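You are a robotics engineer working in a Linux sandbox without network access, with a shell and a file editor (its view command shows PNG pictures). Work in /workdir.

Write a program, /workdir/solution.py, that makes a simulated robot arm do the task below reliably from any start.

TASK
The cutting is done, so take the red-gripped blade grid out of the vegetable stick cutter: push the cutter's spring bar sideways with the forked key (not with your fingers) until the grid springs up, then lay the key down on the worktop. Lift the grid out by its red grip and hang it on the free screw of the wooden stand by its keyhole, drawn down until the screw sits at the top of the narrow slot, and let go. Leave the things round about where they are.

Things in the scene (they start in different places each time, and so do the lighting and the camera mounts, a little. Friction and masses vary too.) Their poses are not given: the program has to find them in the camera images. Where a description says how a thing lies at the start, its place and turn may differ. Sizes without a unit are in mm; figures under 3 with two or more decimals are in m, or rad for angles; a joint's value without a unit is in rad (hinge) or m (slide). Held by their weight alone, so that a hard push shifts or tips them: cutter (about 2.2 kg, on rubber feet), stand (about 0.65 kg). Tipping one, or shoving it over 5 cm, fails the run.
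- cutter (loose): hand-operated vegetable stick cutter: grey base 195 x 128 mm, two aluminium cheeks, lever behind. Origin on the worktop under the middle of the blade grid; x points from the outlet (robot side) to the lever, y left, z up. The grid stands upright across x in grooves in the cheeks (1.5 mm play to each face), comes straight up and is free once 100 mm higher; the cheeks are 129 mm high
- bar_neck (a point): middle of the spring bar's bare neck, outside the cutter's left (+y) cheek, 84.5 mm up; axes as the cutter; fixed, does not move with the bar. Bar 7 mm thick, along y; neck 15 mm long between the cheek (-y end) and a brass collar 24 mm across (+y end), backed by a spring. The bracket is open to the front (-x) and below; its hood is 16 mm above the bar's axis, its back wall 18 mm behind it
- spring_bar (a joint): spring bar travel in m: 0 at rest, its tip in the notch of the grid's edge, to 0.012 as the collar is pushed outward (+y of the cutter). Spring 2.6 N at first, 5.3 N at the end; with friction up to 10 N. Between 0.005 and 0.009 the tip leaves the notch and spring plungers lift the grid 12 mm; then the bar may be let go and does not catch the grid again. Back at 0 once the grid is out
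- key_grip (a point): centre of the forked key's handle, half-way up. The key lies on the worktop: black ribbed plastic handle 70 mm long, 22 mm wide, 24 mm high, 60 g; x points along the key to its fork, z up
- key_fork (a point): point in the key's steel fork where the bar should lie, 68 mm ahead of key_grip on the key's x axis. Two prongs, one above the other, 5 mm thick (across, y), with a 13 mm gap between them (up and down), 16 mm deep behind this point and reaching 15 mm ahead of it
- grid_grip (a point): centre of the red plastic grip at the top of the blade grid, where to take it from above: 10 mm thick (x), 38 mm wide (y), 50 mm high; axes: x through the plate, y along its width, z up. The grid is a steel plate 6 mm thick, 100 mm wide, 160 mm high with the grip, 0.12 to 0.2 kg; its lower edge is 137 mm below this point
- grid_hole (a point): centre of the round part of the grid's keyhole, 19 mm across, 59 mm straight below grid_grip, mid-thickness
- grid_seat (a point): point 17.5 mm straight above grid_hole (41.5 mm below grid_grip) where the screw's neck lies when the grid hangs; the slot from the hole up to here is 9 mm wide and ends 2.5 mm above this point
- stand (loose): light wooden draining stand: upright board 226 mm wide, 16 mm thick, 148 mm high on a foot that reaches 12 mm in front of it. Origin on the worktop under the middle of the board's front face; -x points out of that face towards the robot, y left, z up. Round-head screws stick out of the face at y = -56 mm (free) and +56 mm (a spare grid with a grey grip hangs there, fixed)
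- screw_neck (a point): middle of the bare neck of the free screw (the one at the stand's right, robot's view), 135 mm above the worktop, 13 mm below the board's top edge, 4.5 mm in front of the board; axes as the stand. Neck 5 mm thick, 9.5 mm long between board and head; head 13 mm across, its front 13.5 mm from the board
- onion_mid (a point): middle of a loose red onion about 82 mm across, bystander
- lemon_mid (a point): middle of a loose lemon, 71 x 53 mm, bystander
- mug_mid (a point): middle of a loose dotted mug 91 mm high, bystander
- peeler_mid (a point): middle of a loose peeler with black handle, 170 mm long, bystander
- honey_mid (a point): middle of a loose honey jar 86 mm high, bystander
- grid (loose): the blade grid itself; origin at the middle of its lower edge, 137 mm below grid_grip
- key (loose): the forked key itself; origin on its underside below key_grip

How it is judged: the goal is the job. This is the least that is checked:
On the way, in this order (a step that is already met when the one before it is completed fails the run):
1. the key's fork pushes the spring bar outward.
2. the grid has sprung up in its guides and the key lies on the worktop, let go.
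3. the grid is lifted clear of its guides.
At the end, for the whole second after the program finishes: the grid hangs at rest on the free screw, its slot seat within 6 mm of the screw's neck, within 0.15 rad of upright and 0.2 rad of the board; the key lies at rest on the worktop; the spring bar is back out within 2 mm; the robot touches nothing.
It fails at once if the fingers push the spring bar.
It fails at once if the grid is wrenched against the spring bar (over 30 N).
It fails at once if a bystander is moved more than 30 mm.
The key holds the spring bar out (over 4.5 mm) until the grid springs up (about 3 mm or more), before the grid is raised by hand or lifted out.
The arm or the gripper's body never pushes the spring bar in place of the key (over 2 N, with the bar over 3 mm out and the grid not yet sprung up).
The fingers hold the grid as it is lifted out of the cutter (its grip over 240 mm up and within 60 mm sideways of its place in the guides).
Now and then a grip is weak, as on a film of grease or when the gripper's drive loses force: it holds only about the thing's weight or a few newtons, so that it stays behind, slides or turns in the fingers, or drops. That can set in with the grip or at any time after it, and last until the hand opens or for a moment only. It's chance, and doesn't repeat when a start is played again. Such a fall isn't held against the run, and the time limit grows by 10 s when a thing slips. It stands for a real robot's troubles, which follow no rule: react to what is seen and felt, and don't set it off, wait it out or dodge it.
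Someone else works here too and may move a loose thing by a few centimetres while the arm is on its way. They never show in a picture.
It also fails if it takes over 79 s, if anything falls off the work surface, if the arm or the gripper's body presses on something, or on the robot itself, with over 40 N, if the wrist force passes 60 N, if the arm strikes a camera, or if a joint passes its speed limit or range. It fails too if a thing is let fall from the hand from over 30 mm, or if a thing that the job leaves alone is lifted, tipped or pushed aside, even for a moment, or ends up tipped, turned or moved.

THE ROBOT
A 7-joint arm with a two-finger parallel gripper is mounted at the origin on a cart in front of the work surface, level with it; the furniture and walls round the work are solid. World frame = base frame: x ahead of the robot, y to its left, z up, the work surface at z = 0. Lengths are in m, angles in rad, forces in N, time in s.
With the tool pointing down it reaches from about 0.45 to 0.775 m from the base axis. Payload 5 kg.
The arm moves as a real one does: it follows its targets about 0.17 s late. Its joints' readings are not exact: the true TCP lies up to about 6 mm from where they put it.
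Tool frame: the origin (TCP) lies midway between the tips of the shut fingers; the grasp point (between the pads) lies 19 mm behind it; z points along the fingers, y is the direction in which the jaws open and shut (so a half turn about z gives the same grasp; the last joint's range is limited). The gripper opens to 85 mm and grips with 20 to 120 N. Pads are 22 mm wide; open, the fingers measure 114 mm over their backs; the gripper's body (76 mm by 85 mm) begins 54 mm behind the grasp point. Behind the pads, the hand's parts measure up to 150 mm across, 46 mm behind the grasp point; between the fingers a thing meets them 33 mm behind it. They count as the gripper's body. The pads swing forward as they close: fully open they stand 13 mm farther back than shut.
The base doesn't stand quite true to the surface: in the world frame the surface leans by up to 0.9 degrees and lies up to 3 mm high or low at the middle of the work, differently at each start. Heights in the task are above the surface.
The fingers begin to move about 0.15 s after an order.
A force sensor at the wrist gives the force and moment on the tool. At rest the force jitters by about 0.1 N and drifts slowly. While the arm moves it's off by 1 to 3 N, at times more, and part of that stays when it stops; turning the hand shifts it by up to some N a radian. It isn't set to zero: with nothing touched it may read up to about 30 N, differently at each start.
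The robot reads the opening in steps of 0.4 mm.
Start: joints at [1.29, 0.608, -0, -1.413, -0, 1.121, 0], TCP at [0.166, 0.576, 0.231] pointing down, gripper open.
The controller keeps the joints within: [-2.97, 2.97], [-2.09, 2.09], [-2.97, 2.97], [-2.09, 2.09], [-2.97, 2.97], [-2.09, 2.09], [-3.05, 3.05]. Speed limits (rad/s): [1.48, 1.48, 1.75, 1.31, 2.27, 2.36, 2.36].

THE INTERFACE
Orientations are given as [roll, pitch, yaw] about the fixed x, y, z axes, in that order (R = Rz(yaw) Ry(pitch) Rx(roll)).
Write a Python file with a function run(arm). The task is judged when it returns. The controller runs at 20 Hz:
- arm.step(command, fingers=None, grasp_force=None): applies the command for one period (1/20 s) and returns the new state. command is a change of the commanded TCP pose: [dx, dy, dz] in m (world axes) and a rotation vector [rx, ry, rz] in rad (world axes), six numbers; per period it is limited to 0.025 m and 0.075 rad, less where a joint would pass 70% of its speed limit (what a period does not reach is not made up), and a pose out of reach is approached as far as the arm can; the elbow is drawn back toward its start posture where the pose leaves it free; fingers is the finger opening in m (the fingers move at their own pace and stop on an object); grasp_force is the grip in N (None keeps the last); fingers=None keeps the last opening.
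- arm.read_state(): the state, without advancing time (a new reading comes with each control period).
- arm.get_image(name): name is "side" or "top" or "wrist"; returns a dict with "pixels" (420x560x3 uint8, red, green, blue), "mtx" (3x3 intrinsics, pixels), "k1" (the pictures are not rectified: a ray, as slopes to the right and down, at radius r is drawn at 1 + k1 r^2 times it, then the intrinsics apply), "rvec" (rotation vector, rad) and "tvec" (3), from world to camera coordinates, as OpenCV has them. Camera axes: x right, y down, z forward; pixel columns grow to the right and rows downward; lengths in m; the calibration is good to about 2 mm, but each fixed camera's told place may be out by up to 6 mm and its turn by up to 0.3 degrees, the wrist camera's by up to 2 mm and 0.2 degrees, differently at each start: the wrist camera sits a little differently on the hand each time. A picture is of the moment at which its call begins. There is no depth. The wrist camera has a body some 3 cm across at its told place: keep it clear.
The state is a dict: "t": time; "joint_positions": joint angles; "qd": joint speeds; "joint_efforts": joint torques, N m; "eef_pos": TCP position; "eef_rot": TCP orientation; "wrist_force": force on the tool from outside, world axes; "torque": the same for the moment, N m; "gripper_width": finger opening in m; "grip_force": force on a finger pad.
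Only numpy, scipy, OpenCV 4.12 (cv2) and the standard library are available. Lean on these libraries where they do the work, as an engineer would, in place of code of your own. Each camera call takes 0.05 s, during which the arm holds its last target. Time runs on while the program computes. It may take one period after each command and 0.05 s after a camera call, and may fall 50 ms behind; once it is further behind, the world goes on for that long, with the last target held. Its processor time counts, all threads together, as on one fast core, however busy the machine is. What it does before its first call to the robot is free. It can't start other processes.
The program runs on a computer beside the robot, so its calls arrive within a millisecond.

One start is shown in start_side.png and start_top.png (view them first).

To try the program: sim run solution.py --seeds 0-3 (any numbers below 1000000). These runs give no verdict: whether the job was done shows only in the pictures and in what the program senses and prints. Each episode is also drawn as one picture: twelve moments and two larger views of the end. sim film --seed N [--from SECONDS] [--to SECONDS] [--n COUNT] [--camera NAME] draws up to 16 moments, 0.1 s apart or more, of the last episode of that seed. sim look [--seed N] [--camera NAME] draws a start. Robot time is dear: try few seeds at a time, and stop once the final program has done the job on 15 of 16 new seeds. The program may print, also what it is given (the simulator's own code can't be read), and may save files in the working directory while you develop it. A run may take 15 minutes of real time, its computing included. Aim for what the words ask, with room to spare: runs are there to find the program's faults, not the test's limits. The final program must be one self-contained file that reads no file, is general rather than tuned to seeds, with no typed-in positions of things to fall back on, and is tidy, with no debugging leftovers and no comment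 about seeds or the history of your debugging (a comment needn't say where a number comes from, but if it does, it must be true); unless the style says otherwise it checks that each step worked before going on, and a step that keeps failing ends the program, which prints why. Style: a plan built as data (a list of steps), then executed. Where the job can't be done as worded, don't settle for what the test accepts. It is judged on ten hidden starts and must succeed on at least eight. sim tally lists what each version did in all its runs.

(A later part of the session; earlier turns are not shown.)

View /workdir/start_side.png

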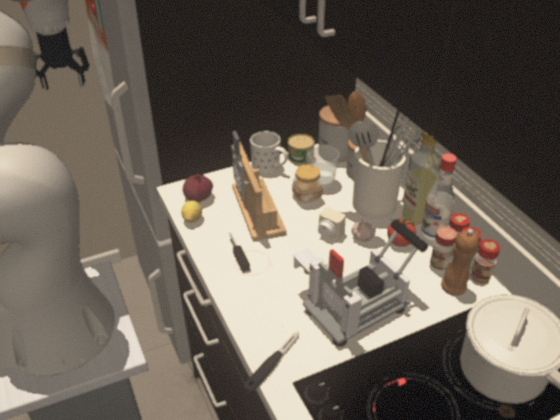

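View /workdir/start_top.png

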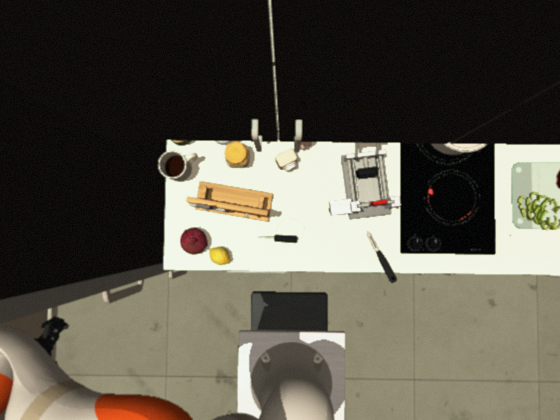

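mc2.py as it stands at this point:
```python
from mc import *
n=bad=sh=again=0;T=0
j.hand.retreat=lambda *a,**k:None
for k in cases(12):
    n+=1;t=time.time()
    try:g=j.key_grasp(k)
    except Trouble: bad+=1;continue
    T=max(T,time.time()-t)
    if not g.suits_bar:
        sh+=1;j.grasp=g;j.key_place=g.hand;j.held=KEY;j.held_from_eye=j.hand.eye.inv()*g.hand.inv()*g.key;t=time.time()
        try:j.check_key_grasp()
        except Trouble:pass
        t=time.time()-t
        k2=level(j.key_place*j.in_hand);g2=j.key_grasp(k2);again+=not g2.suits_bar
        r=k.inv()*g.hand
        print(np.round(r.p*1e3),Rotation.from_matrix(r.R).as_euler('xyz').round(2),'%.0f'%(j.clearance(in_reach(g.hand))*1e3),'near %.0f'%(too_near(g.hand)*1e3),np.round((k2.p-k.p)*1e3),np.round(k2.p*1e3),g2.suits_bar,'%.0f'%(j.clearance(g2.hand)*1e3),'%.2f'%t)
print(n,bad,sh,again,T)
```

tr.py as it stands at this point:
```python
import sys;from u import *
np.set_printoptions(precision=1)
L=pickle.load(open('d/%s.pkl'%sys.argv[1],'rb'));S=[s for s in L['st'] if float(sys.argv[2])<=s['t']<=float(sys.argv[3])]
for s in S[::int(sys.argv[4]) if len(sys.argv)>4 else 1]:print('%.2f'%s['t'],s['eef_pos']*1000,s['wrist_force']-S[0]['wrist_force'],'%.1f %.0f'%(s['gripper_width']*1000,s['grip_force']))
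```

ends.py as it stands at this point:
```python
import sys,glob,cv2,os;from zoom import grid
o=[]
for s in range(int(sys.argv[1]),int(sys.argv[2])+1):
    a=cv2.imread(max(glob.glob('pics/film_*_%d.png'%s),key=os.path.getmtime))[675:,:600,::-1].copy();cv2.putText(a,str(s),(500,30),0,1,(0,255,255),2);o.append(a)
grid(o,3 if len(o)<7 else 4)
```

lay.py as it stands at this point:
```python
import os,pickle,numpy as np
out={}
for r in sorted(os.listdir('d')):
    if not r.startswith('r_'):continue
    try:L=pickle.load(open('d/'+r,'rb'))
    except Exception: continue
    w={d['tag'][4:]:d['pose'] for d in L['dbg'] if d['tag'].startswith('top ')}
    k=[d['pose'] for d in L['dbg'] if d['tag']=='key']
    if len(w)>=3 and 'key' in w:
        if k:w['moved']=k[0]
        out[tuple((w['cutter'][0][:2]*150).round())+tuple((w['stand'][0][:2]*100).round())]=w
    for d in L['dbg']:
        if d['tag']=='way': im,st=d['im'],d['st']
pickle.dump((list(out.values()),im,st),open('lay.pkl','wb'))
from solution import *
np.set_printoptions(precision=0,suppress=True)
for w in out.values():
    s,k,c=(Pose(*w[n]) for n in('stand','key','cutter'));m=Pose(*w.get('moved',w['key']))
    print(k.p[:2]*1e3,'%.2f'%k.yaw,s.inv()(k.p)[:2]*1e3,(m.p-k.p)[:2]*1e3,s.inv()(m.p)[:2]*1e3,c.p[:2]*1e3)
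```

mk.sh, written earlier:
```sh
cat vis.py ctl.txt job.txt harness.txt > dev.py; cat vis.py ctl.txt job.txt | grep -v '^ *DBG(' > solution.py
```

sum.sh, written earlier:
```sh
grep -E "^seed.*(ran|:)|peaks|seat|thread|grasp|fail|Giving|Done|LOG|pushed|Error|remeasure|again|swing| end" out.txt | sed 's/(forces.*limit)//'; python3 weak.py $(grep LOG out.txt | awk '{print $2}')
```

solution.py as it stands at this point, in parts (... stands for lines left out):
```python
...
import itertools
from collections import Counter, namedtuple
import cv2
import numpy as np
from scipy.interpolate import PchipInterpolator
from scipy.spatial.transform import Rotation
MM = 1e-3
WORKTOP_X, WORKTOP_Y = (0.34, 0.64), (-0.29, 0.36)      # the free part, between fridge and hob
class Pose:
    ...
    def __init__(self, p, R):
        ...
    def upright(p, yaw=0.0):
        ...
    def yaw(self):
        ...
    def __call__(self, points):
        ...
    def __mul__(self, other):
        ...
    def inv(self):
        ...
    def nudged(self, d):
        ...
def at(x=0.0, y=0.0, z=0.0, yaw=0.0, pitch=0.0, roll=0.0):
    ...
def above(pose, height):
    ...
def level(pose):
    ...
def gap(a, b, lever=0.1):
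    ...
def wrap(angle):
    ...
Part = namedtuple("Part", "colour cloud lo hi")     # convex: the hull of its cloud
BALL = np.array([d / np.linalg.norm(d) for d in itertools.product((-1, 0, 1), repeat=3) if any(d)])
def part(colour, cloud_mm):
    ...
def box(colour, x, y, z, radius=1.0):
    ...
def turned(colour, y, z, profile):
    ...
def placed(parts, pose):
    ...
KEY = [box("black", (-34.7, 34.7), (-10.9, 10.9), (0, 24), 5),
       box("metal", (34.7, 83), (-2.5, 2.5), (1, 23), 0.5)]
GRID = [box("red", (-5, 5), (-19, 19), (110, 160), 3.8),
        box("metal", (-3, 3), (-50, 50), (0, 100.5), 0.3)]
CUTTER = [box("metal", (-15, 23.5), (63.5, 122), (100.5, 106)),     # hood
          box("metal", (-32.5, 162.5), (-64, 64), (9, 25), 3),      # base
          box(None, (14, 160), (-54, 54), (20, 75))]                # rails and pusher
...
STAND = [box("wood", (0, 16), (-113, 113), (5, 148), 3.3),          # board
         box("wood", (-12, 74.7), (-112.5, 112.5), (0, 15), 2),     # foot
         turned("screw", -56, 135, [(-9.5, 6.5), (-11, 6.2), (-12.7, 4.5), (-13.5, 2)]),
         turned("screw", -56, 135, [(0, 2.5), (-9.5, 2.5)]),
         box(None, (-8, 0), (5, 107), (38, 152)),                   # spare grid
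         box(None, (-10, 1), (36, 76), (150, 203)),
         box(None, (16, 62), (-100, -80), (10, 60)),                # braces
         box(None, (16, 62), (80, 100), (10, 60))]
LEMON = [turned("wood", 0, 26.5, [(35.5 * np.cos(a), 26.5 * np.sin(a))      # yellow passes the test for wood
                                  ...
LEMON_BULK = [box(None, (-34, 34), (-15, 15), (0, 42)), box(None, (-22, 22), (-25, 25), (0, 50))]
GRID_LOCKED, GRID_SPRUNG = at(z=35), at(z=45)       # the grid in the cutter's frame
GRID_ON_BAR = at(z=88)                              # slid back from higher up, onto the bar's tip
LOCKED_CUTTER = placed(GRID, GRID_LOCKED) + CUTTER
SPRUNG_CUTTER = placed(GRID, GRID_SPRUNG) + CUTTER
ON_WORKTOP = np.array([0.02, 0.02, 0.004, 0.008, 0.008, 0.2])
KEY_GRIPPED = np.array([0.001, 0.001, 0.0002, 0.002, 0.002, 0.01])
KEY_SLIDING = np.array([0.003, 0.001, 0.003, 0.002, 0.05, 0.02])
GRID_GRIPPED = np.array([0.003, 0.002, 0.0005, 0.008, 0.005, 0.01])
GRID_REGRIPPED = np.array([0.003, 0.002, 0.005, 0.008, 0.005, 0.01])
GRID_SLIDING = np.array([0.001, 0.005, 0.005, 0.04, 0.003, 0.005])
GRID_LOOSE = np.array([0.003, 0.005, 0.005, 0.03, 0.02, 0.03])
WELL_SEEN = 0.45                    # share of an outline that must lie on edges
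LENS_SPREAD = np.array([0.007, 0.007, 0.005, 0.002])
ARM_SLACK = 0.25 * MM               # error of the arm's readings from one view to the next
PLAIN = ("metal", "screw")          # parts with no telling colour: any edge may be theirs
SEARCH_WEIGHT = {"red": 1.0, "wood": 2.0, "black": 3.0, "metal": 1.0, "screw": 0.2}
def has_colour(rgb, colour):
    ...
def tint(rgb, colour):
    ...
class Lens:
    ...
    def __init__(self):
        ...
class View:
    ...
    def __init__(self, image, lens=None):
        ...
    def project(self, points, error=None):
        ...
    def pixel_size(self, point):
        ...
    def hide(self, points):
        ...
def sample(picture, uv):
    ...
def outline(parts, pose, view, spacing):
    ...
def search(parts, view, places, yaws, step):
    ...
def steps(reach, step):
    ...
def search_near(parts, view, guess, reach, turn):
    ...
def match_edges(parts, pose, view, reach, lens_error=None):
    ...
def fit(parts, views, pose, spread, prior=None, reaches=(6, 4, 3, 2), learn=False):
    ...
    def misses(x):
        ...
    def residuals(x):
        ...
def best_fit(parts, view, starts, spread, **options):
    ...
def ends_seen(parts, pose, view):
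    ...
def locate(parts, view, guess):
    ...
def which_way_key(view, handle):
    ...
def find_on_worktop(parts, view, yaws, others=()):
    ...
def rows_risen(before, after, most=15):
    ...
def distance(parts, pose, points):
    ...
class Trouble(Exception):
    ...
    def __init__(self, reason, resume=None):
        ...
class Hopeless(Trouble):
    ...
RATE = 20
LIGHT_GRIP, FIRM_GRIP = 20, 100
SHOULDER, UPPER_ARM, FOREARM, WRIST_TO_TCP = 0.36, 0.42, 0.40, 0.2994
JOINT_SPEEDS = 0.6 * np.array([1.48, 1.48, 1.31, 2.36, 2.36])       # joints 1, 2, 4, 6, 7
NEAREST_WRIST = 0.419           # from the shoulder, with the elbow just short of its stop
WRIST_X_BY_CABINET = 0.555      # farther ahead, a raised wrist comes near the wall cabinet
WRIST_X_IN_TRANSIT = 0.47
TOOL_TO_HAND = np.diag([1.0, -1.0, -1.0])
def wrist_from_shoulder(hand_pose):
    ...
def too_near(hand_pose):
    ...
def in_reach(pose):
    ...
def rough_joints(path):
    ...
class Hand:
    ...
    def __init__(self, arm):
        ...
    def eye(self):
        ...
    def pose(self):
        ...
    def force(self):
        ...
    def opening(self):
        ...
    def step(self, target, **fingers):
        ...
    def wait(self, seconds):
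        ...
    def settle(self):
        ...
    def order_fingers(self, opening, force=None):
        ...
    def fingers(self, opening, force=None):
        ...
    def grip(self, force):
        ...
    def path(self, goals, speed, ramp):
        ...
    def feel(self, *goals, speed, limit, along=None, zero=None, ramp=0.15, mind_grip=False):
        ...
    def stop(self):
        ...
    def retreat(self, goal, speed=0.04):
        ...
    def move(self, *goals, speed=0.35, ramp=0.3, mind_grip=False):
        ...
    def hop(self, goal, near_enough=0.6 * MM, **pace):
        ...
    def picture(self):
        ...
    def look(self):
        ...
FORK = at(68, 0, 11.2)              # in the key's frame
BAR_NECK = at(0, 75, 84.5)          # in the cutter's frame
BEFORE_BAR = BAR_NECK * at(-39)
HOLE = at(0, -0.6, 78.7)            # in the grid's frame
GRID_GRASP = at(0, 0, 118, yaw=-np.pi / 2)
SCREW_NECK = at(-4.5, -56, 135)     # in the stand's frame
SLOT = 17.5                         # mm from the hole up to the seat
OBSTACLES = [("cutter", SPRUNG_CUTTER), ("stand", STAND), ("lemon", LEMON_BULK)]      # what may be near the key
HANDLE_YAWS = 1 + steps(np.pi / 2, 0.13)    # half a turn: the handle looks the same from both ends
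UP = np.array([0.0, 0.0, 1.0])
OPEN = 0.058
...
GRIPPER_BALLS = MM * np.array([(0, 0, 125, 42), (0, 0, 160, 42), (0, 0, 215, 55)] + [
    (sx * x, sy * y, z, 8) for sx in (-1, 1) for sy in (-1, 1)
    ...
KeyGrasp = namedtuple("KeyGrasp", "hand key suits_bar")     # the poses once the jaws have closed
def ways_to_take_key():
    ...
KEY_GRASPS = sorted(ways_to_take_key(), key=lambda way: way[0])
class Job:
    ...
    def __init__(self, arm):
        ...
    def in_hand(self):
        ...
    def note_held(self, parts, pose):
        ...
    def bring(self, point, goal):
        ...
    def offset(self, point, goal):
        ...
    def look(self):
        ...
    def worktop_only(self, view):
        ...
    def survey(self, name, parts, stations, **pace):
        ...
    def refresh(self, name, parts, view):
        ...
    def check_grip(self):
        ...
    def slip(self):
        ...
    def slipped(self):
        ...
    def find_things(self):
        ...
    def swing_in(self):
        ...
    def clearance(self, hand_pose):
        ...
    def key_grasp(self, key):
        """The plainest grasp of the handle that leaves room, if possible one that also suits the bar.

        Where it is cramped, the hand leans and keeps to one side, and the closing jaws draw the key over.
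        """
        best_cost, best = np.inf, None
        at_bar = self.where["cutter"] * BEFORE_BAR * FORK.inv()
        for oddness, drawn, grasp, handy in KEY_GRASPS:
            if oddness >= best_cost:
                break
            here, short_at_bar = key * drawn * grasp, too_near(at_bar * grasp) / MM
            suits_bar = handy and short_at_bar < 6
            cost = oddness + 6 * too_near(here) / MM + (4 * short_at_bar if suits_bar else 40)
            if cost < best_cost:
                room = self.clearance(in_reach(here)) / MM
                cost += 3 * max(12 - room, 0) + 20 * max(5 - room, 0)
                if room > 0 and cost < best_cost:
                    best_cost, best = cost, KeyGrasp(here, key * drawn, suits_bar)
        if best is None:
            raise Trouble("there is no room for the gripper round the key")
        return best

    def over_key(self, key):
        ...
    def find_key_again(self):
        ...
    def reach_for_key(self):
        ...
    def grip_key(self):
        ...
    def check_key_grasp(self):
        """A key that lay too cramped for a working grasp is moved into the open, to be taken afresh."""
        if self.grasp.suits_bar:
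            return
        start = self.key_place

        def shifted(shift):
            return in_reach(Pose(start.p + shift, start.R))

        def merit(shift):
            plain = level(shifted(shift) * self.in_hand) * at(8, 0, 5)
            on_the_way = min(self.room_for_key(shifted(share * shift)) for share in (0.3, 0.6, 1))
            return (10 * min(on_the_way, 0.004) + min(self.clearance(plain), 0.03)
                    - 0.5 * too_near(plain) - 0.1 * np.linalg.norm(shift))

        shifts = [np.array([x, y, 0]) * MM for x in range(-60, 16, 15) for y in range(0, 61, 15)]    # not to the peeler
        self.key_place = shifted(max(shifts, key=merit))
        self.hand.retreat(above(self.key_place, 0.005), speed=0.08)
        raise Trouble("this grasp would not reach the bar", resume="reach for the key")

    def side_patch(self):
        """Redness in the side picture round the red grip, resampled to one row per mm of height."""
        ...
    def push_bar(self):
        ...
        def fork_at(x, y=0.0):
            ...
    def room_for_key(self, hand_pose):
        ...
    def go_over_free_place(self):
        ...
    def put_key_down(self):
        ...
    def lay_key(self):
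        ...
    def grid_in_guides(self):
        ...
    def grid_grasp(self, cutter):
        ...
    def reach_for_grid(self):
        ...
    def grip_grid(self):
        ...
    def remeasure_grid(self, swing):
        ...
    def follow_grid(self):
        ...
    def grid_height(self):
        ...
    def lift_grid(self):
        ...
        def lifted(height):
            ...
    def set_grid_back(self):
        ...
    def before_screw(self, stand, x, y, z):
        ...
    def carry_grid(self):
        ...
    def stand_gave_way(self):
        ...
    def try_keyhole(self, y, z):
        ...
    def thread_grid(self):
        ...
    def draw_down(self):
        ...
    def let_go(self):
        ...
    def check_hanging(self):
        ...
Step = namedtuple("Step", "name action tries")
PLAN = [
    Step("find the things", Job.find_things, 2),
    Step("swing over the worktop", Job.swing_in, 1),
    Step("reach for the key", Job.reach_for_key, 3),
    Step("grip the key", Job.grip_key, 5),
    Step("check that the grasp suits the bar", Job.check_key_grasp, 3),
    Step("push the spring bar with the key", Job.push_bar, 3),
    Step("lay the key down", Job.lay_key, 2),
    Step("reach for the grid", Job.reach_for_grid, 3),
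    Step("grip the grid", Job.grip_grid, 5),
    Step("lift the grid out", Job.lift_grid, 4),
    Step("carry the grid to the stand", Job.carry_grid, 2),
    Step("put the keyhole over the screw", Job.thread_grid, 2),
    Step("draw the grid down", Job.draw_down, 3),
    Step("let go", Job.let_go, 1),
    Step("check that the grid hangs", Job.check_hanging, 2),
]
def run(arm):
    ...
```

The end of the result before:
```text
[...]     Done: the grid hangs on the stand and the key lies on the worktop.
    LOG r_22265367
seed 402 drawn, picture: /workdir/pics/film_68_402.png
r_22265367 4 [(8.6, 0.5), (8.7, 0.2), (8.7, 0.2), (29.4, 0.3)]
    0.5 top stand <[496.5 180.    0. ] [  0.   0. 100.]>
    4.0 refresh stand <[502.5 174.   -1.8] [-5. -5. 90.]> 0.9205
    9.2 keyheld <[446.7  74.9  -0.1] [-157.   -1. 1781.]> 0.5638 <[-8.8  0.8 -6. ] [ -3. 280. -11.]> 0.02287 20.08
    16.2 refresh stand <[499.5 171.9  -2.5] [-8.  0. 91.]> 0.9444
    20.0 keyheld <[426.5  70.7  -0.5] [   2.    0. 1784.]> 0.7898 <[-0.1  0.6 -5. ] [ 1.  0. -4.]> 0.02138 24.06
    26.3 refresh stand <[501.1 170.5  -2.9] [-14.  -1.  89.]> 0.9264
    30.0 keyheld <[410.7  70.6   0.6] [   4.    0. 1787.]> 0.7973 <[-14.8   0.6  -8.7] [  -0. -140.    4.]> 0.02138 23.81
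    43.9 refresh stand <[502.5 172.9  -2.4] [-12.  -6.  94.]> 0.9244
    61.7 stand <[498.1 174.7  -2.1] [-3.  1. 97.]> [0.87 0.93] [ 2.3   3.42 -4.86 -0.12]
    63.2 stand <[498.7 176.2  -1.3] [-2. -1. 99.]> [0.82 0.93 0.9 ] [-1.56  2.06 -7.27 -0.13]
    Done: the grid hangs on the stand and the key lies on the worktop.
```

```bash
cd /workdir && cat > ed4.py <<'EOF'
exec(open('ed.py').read().split("sub('ctl")[0])
sub('job.txt',[
('''            cost = oddness + 6 * too_near(here) / MM + (4 * short_at_bar if suits_bar else 40)
''','''            cost = oddness + 6 * too_near(here) / MM
            cost += 4 * short_at_bar if suits_bar else 40 + too_near(at(x=-25) * here) / MM     # or to pull it clear
'''),
("* at(8, 0, 5)\n","* at(8, 0, 5, pitch=0.1)\n"),
('''        shifts = [np.array([x, y, 0]) * MM for x in range(-60, 16, 15) for y in range(0, 61, 15)]    # not to the peeler
''','''        by_cutter = self.where["cutter"].inv()(start.p)[1] < 0.16       # the peeler lies farther that way
        shifts = [np.array([x, y, 0]) * MM for x in range(-60, 16, 15) for y in range(0 if by_cutter else -30, 61, 15)]
''')])
EOF
python3 ed4.py; sh mk.sh; awk 'length>120' solution.py; python3 mc2.py; (cat dev.py; echo 'del PLAN[5:]') > short.py; sim run short.py --seeds 402,2 > out.txt; sh sum.sh; grep -E "refresh|keyheld" out.txt
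```

```text
[-20.  14.  10.] [-0.09 -0.35  0.03] 5 near 0 [-47. -37.   1.] [416.  20.   1.] True 16 0.08
[-20.   0.   7.] [ 0.   -0.21 -0.  ] 12 near 0 [-48. -32.   0.] [417.  14.   0.] True 23 0.08
[-20.   0.   7.] [ 0.   -0.21 -0.  ] 11 near 0 [-58. -15.   0.] [411.  27.   0.] True 19 0.08
[-20.  14.  10.] [-0.17 -0.35  0.06] 3 near 0 [-28.  -0.   2.] [451.  54.   2.] True 9 0.08
[-20.  14.  10.] [-0.09 -0.35  0.03] 13 near 0 [-45. -10.   1.] [427. -72.   1.] True 12 0.06
[-20.   7.   9.] [-0.   -0.35  0.  ] 12 near 0 [-27. -19.   0.] [406. -84.   0.] True 5 0.06
[-20.  13.   9.] [-0.   -0.35  0.  ] 9 near 0 [-12.   5.   0.] [429. -53.   0.] False 9 0.06
[24. 14. 10.] [-0.09  0.35 -0.03] 6 near 0 [-24.   9.   1.] [438. -12.   1.] True 12 0.08
[24.  7.  9.] [0.   0.35 0.  ] 8 near 0 [-6.  4. -0.] [461. -17.  -0.] False 8 0.08
[-20.  14.  10.] [-0.09 -0.35  0.03] 6 near 0 [-46.  -8.   1.] [420.   0.   1.] True 13 0.06
[-20.  15.  11.] [-0.23 -0.34  0.08] 4 near 0 [-50.  -5.   2.] [424.  -5.   2.] True 12 0.06
[24. 15. 10.] [-0.22 -0.2   0.05] 0 near 0 [-17.  -4.   2.] [463.  82.   2.] True 5 0.08
[-20.  14.  10.] [-0.17 -0.35  0.06] 4 near 1 [-11.   6.   2.] [482. -77.   2.] True 8 0.06
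[-0. 14. 10.] [-0.09 -0.35  0.03] 7 near 0 [-33. -34.   1.] [413.  63.   1.] True 16 0.08
[-20.   0.   6.] [-0.    0.07  0.  ] 2 near 0 [-45.   0.   0.] [421.  50.   0.] True 14 0.06
328 6 15 2 0.24408960342407227
seed 402: ran (25.62 s, 2.07 s of it while the program computed)
  peaks : {'wrist_N': 19.45, 'joint_speed': 0.6}; upsets: ['key was moved 20 mm at 2.9 s']
    7.3 grasp <[ 8.  14.3  9.7] [-166. -276.   46.]> 0.007325
    'grip the key' failed, trying again: the grip on the key is weak
    13.9 grasp shift <[438.7  65.8   8.2] [-163. -276. 1836.]> [ -6.   -15.54   0.  ]
    'check that the grasp suits the bar' failed, trying again: this grasp would not reach the bar
    21.5 grasp <[ 0.  13.   7.3] [ -0. 210.  -0.]> 0.007328
    Done: the grid hangs on the stand and the key lies on the worktop.
    LOG r_22273059
seed 2: ran (13.21 s, 1.31 s of it while the program computed)
  peaks : {'wrist_N': 6.76, 'joint_speed': 0.59}; upsets: ['key was moved 19 mm at 4.6 s']
    9.2 grasp <[ 0.  14.2  9. ] [-164.  207.  -34.]> 0.006865
    Done: the grid hangs on the stand and the key lies on the worktop.
    LOG r_22270672
seed 2 drawn, picture: /workdir/pics/film_70_2.png
seed 402 drawn, picture: /workdir/pics/film_70_402.png
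r_22273059 47 [(8.6, 0.4), (9.2, 1.5), (9.4, 1.4), (9.7, 1.3), (9.8, 1.5), (10.1, 1.5), (10.2, 1.6), (10.4, 1.6), (10.7, 1.7), (10.8, 1.8), (11.1, 1.5), (11.2, 1.5)]
    4.0 refresh stand <[502.3 174.2  -1.5] [-3. -5. 91.]> 0.9318
    9.2 keyheld <[446.7  74.7   0.1] [-157.   -0. 1789.]> 0.7651 <[-9.   0.9 -5.9] [ -0. 280.  -2.]> 0.02138 22.5
    12.9 keyheld <[446.6  74.9   0. ] [-157.   -2. 1779.]> 0.6174 <[-8.8  0.9 -6. ] [ -4. 280. -12.]> 0.02287 19.94
    19.4 refresh stand <[499.4 172.5  -1.5] [-6. -1. 90.]> 0.9464
    23.4 keyheld <[425.4  55.    0.6] [   2.    0. 1785.]> 0.8153 <[ 1.1  0.9 -7.3] [   2. -210.   -5.]> 0.02138 23.9
    3.8 refresh stand <[518.  150.4  -0.6] [   7.   -0. -154.]> 0.904
    11.0 keyheld <[441.8  48.4   2. ] [-156.    1. 1479.]> 0.5223 <[ 1.9  0.9 -7.2] [  -3. -210.   16.]> 0.0225 19.78
```

```bash
cd /workdir && python3 tr.py r_22273059 5 26 1 | awk '{s=$0; gsub(/[\[\]]/," "); if (($5*$5+$6*$6+$7*$7)>20) print s}'
```

```text
8.79 [444.7  81.4   8.2] [-2.1 -1.7 12.2] 22.9 23
8.84 [444.7  81.4   8.3] [-1.8 -1.5  8. ] 22.9 20
8.89 [444.7  81.4   8.3] [-1.7 -1.4  7.8] 22.9 20
8.94 [444.7  81.4   8.3] [-1.8 -1.4  8. ] 22.9 20
12.55 [444.7  81.4   8.2] [-1.9 -1.3 11.5] 22.9 23
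12.60 [444.7  81.4   8.3] [-1.1 -1.4  7.2] 22.9 20
12.65 [444.7  81.4   8.3] [-1.1 -1.3  6.9] 22.9 20
12.70 [444.7  81.4   8.3] [-1.2 -1.2  6.9] 22.9 20
12.75 [444.7  81.4   8.3] [-1.2 -1.3  6.9] 22.9 20
12.99 [444.7  81.4   8.3] [-1.  -1.3  6.4] 22.9 20
15.47 [438.8  65.9   8.9] [-1.4 -1.8 12.3] 19.5 100
15.52 [438.9  65.9   8.8] [-3.  -3.4 21.2] 19.5 102
15.57 [438.9  65.9   8.8] [-3.1 -3.2 18. ] 19.5 101
15.62 [438.9  65.9   8.9] [-2.4 -2.2 12.7] 19.5 100
15.67 [438.8  65.9   8.9] [-2.  -1.6  9.7] 19.5 99
15.72 [438.9  65.9   8.9] [-1.8 -1.2  7.9] 19.5 99
15.77 [438.8  65.9   9. ] [-1.6 -1.1  6.9] 19.5 99
15.82 [438.8  65.9   9. ] [-1.6 -1.   6.2] 19.5 99
15.87 [438.8  65.9   9. ] [-1.4 -1.   5.9] 19.5 99
22.93 [426.2  55.6   7.9] [-0.9  0.4  5. ] 21.4 24
22.98 [426.2  55.6   7.9] [-0.9  0.4  4.7] 21.4 24
23.03 [426.2  55.6   7.9] [-0.9  0.3  4.8] 21.4 24
23.08 [426.1  55.6   7.9] [-0.9  0.4  5. ] 21.4 24
23.13 [426.1  55.6   7.9] [-1.   0.3  5. ] 21.4 24
23.18 [426.1  55.6   7.9] [-1.   0.2  5. ] 21.4 24
23.23 [426.2  55.6   7.9] [-1.1  0.3  5.2] 21.4 24
23.47 [426.1  55.6   7.9] [-1.   0.2  4.8] 21.4 24
```

```bash
cd /workdir && sh mk.sh; md5sum solution.py; grep -c DBG solution.py; sim run solution.py --seeds 500-503 > out_500.txt; grep -v drawn out_500.txt | sed 's/(forces.*limit)//'
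```

```text
9e32f3186488c0f773e2c5997dfed841  solution.py
0
seed 500: ran (53.03 s, 3.12 s of it while the program computed)
  peaks : {'wrist_N': 6.79, 'joint_speed': 0.62}; upsets: ['key was moved 22 mm at 4.6 s']
  printed:
    Done: the grid hangs on the stand and the key lies on the worktop.
seed 501: ran (48.72 s, 2.87 s of it while the program computed)
  peaks : {'wrist_N': 5.41, 'joint_speed': 0.58}
  printed:
    Done: the grid hangs on the stand and the key lies on the worktop.
seed 502: ran (49.94 s, 2.84 s of it while the program computed)
  peaks : {'wrist_N': 5.77, 'joint_speed': 0.59}; upsets: ['key was moved 20 mm at 3.2 s']
  printed:
    Done: the grid hangs on the stand and the key lies on the worktop.
seed 503: ran (49.19 s, 2.89 s of it while the program computed)
  peaks : {'wrist_N': 7.94, 'joint_speed': 0.64}
  printed:
    Done: the grid hangs on the stand and the key lies on the worktop.
4 run
```

```bash
cd /workdir && sim run solution.py --seeds 504-507 > out_504.txt; grep -v drawn out_504.txt | sed 's/(forces.*limit)//'; python3 ends.py 500 507
```

View /workdir/pics/a.png

```text
seed 504: ran (48.53 s, 2.83 s of it while the program computed)
  peaks : {'wrist_N': 5.38, 'joint_speed': 0.59}
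  printed:
    Done: the grid hangs on the stand and the key lies on the worktop.
seed 505: ran (48.95 s, 2.8 s of it while the program computed)
  peaks : {'wrist_N': 5.65, 'joint_speed': 0.63}
  printed:
    Done: the grid hangs on the stand and the key lies on the worktop.
seed 506: ran (49.77 s, 3.12 s of it while the program computed)
  peaks : {'wrist_N': 5.33, 'joint_speed': 0.65}; upsets: ['key was moved 34 mm at 3.4 s']
  printed:
    Done: the grid hangs on the stand and the key lies on the worktop.
seed 507: ran (50.67 s, 3.37 s of it while the program computed)
  peaks : {'wrist_N': 5.54, 'joint_speed': 0.6}
  printed:
    Done: the grid hangs on the stand and the key lies on the worktop.
4 run
```

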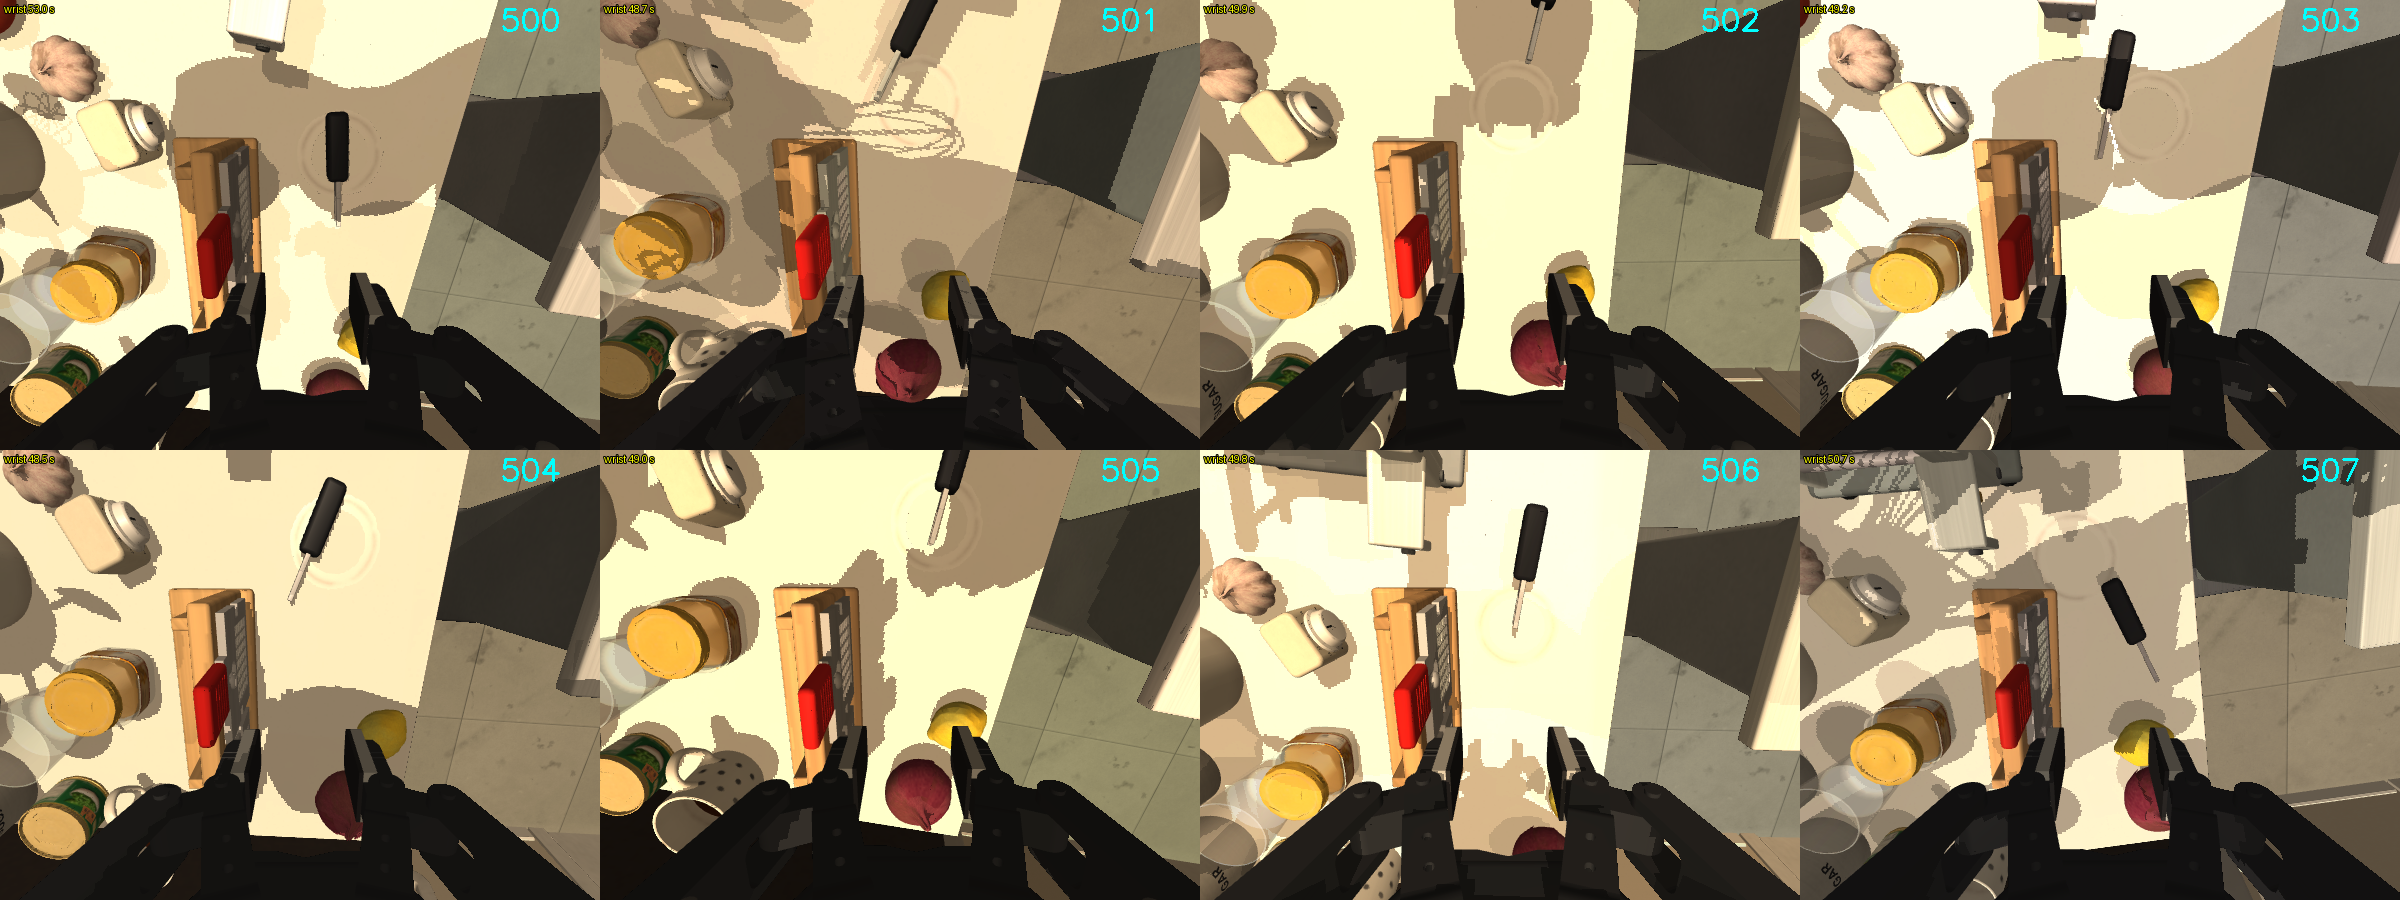

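```bash
cd /workdir && sim run solution.py --seeds 508-511 > out_508.txt; grep -v drawn out_508.txt | sed 's/(forces.*limit)//'
```

```text
seed 508: ran (52.03 s, 2.78 s of it while the program computed)
  peaks : {'wrist_N': 7.97, 'joint_speed': 0.59}; upsets: ['key was moved 34 mm at 4.4 s']
  printed:
    Done: the grid hangs on the stand and the key lies on the worktop.
seed 509: ran (48.99 s, 3.29 s of it while the program computed)
  peaks : {'wrist_N': 7.99, 'joint_speed': 0.58}
  printed:
    Done: the grid hangs on the stand and the key lies on the worktop.
seed 510: ran (54.19 s, 3.59 s of it while the program computed)
  peaks : {'wrist_N': 5.63, 'joint_speed': 0.59}
  printed:
    'grip the key' failed, trying again: the grip on the key is weak
    Done: the grid hangs on the stand and the key lies on the worktop.
seed 511: ran (49.18 s, 3.17 s of it while the program computed)
  peaks : {'wrist_N': 8.7, 'joint_speed': 0.58}
  printed:
    Done: the grid hangs on the stand and the key lies on the worktop.
4 run
```

```bash
cd /workdir && sim run solution.py --seeds 512-515 > out_512.txt; grep -v drawn out_512.txt | sed 's/(forces.*limit)//'; python3 ends.py 508 515; sim tally | tail -9; md5sum solution.py; grep -nEi 'seed|DBG|open\(|pickle' solution.py
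```

View /workdir/pics/a.png

```text
seed 512: ran (49.33 s, 2.88 s of it while the program computed)
  peaks : {'wrist_N': 4.95, 'joint_speed': 0.59}
  printed:
    Done: the grid hangs on the stand and the key lies on the worktop.
seed 513: ran (48.22 s, 2.92 s of it while the program computed)
  peaks : {'wrist_N': 6.23, 'joint_speed': 0.58}; upsets: ['key was moved 31 mm at 3.2 s']
  printed:
    Done: the grid hangs on the stand and the key lies on the worktop.
seed 514: ran (48.32 s, 3.12 s of it while the program computed)
  peaks : {'wrist_N': 8.68, 'joint_speed': 0.59}
  printed:
    Done: the grid hangs on the stand and the key lies on the worktop.
seed 515: stopped at 29.12 s: the arm or the gripper's body pressed on something with over 40 N (arm wrist2 on wall_cabinet_1_c12) (29.12 s, 1.74 s of it while the program computed)
  peaks : {'wrist_N': 4.81, 'joint_speed': 0.59}
4 run
version 18, solution.py: 4 runs, on seeds 300-303; peak wrist force 12 N, highest fall 0 mm, largest shift of a thing to be left alone 0 mm
version 19, injD.py: 1 runs, on seeds 303; peak wrist force 16 N, highest fall 0 mm, largest shift of a thing to be left alone 0 mm
version 20, injD.py: 1 runs, on seeds 302; peak wrist force 13 N, highest fall 0 mm, largest shift of a thing to be left alone 0 mm
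version 21, injE.py: 1 runs, on seeds 301; peak wrist force 9 N, highest fall 0 mm, largest shift of a thing to be left alone 0 mm
version 22, solution.py: 8 runs, on seeds 400-407; peak wrist force 76 N, highest fall 0 mm, largest shift of a thing to be left alone 0 mm
version 23, short.py: 2 runs, on seeds 402,404; peak wrist force 80 N, highest fall 0 mm, largest shift of a thing to be left alone 0 mm
version 24, dev.py: 1 runs, on seeds 402; peak wrist force 15 N, highest fall 0 mm, largest shift of a thing to be left alone 0 mm
version 25, short.py: 2 runs, on seeds 2,402; peak wrist force 19 N, highest fall 0 mm, largest shift of a thing to be left alone 0 mm
version 26, solution.py as it stands: 16 runs, on seeds 500-515; peak wrist force 9 N, highest fall 0 mm, largest shift of a thing to be left alone 0 mm
9e32f3186488c0f773e2c5997dfed841  solution.py
```

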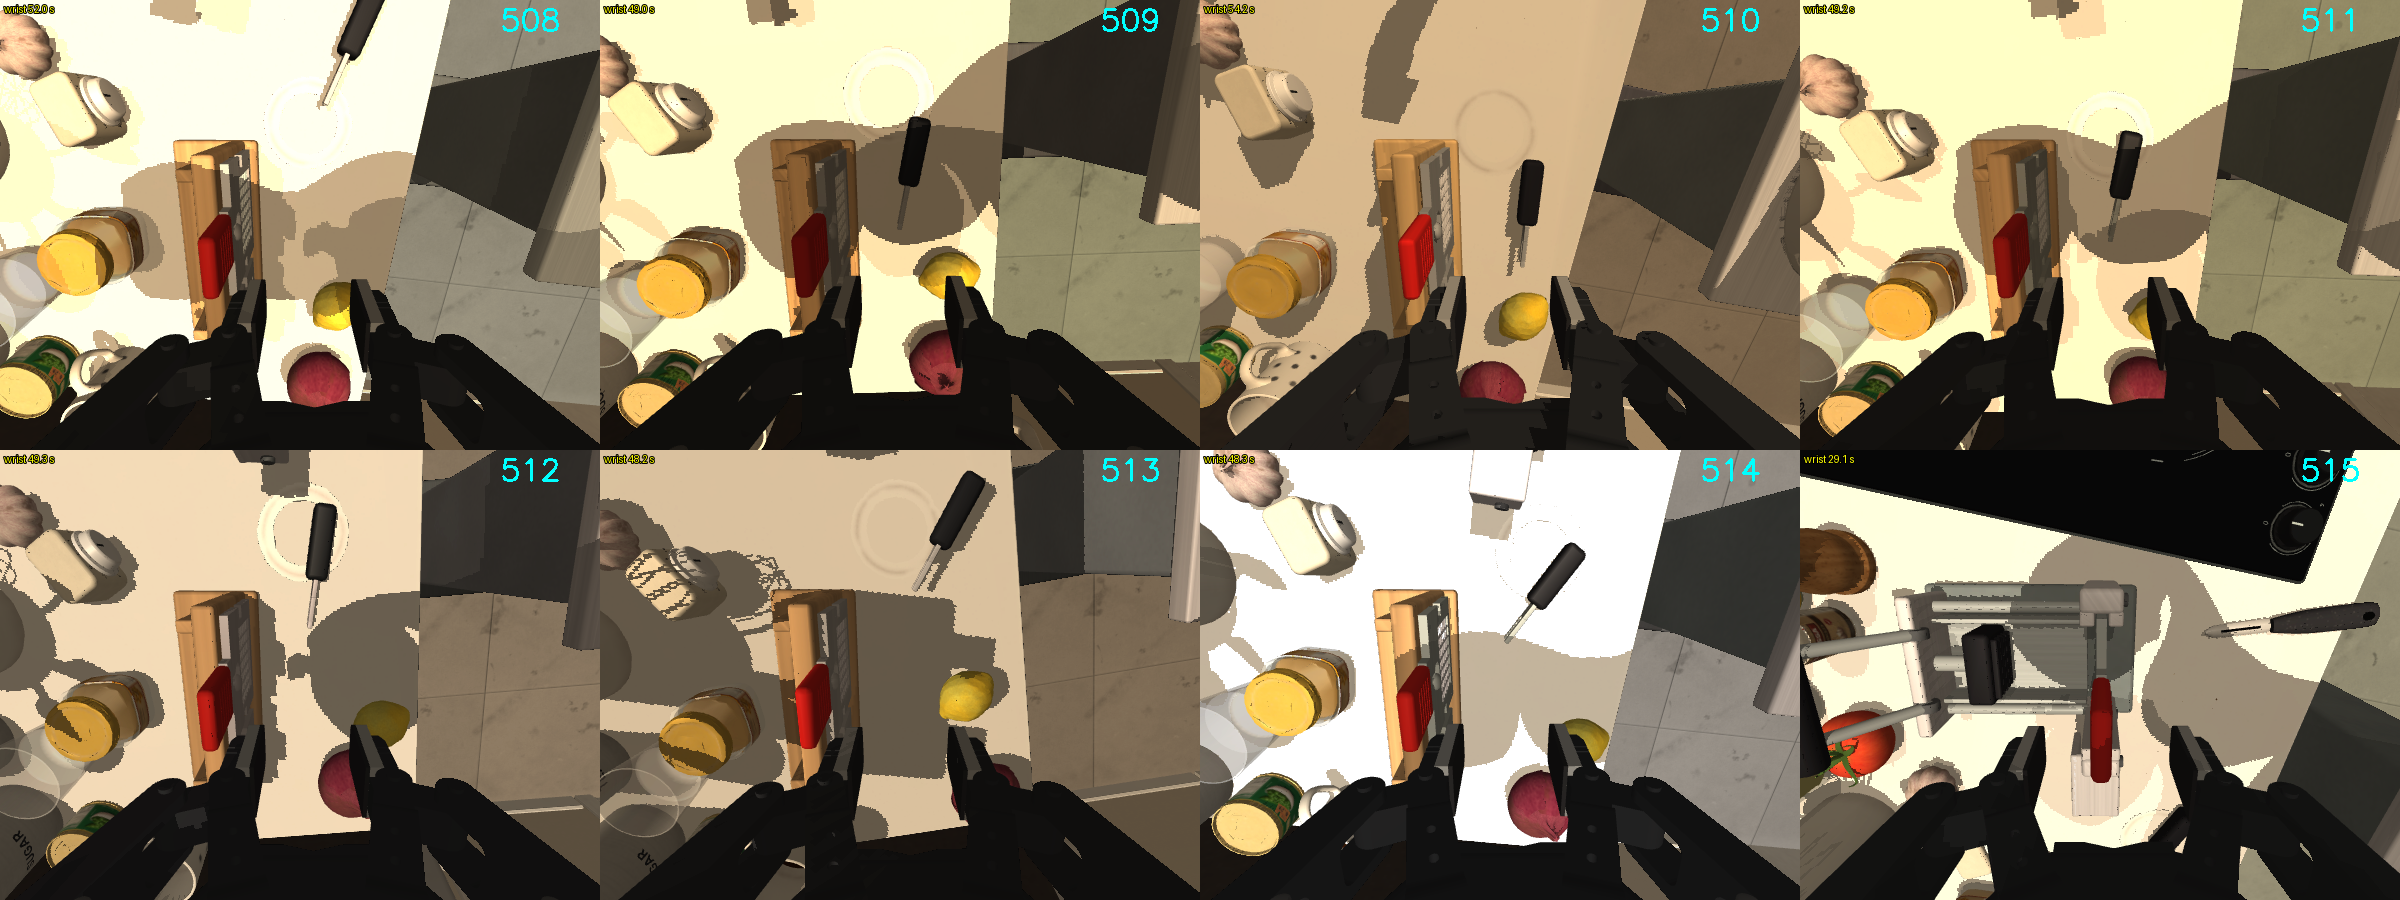

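View /workdir/pics/film_74_515.png

```bash
cd /workdir && grep drawn out_512.txt; sim film --seed 515 --from 28.3 --to 29.12 --n 4 --camera side; python3 lay.py | awk '{print $(NF-1),$NF}' | sort | tail -12
```

```text
The path /workdir/pics/film_74_515.png does not exist. Please provide a valid path.
```

```text
seed 512 drawn, picture: /workdir/pics/film_86_512.png
seed 513 drawn, picture: /workdir/pics/film_86_513.png
seed 514 drawn, picture: /workdir/pics/film_86_514.png
seed 515 drawn, picture: /workdir/pics/film_86_515.png
picture: /workdir/pics/part_5_515.png
539. -162.]
539. -200.]
548. -188.]
549. -190.]
553. -206.]
555. -165.]
557. -183.]
557. -186.]
559. -192.]
562. -146.]
569. -205.]
569. -232.]
```

View /workdir/pics/film_86_515.png

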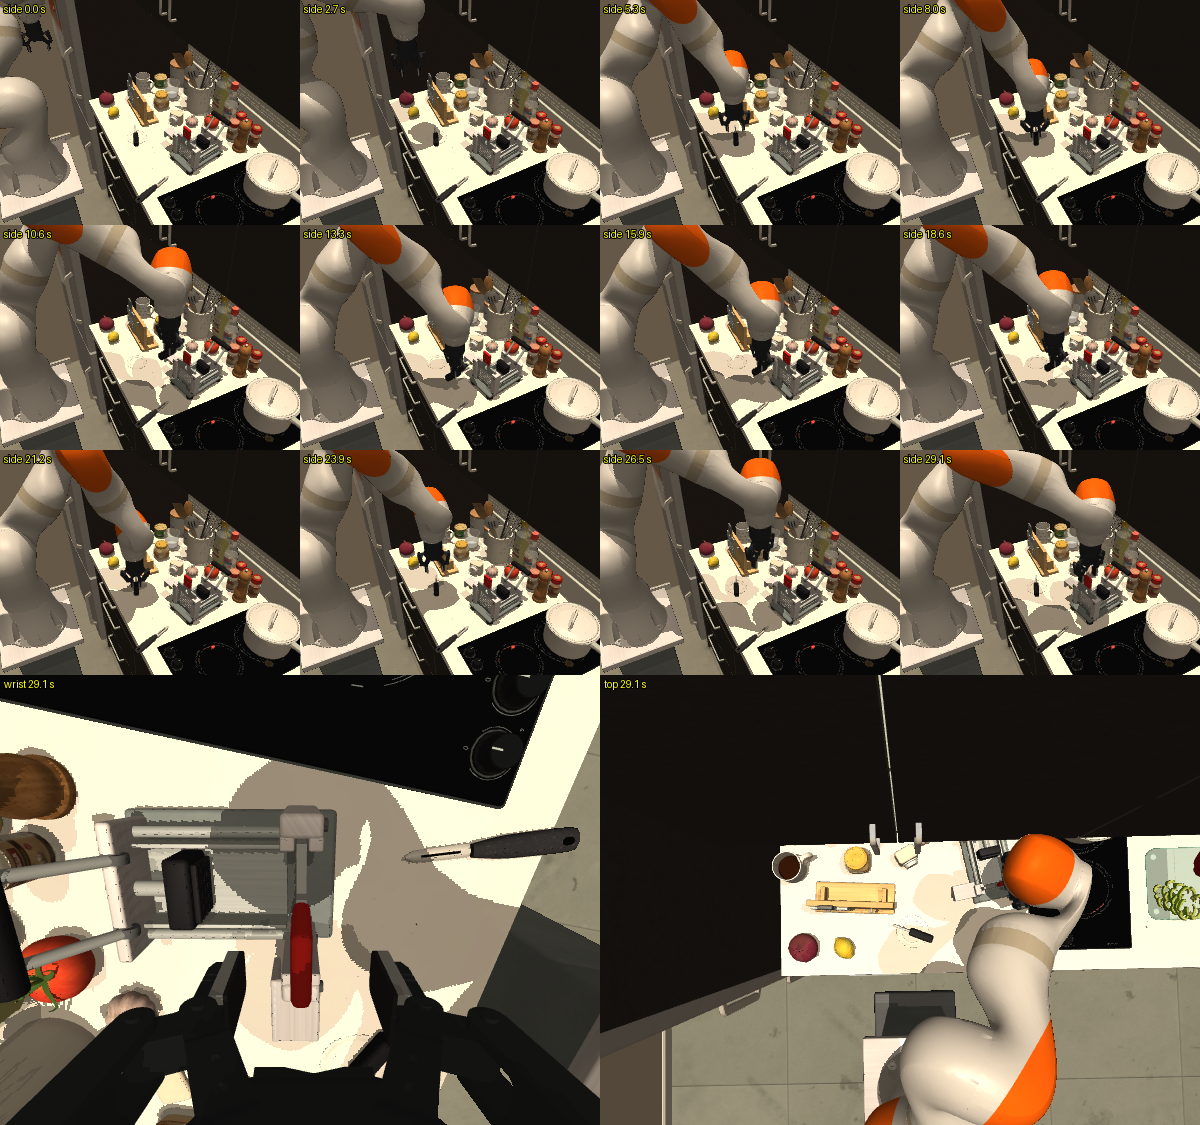

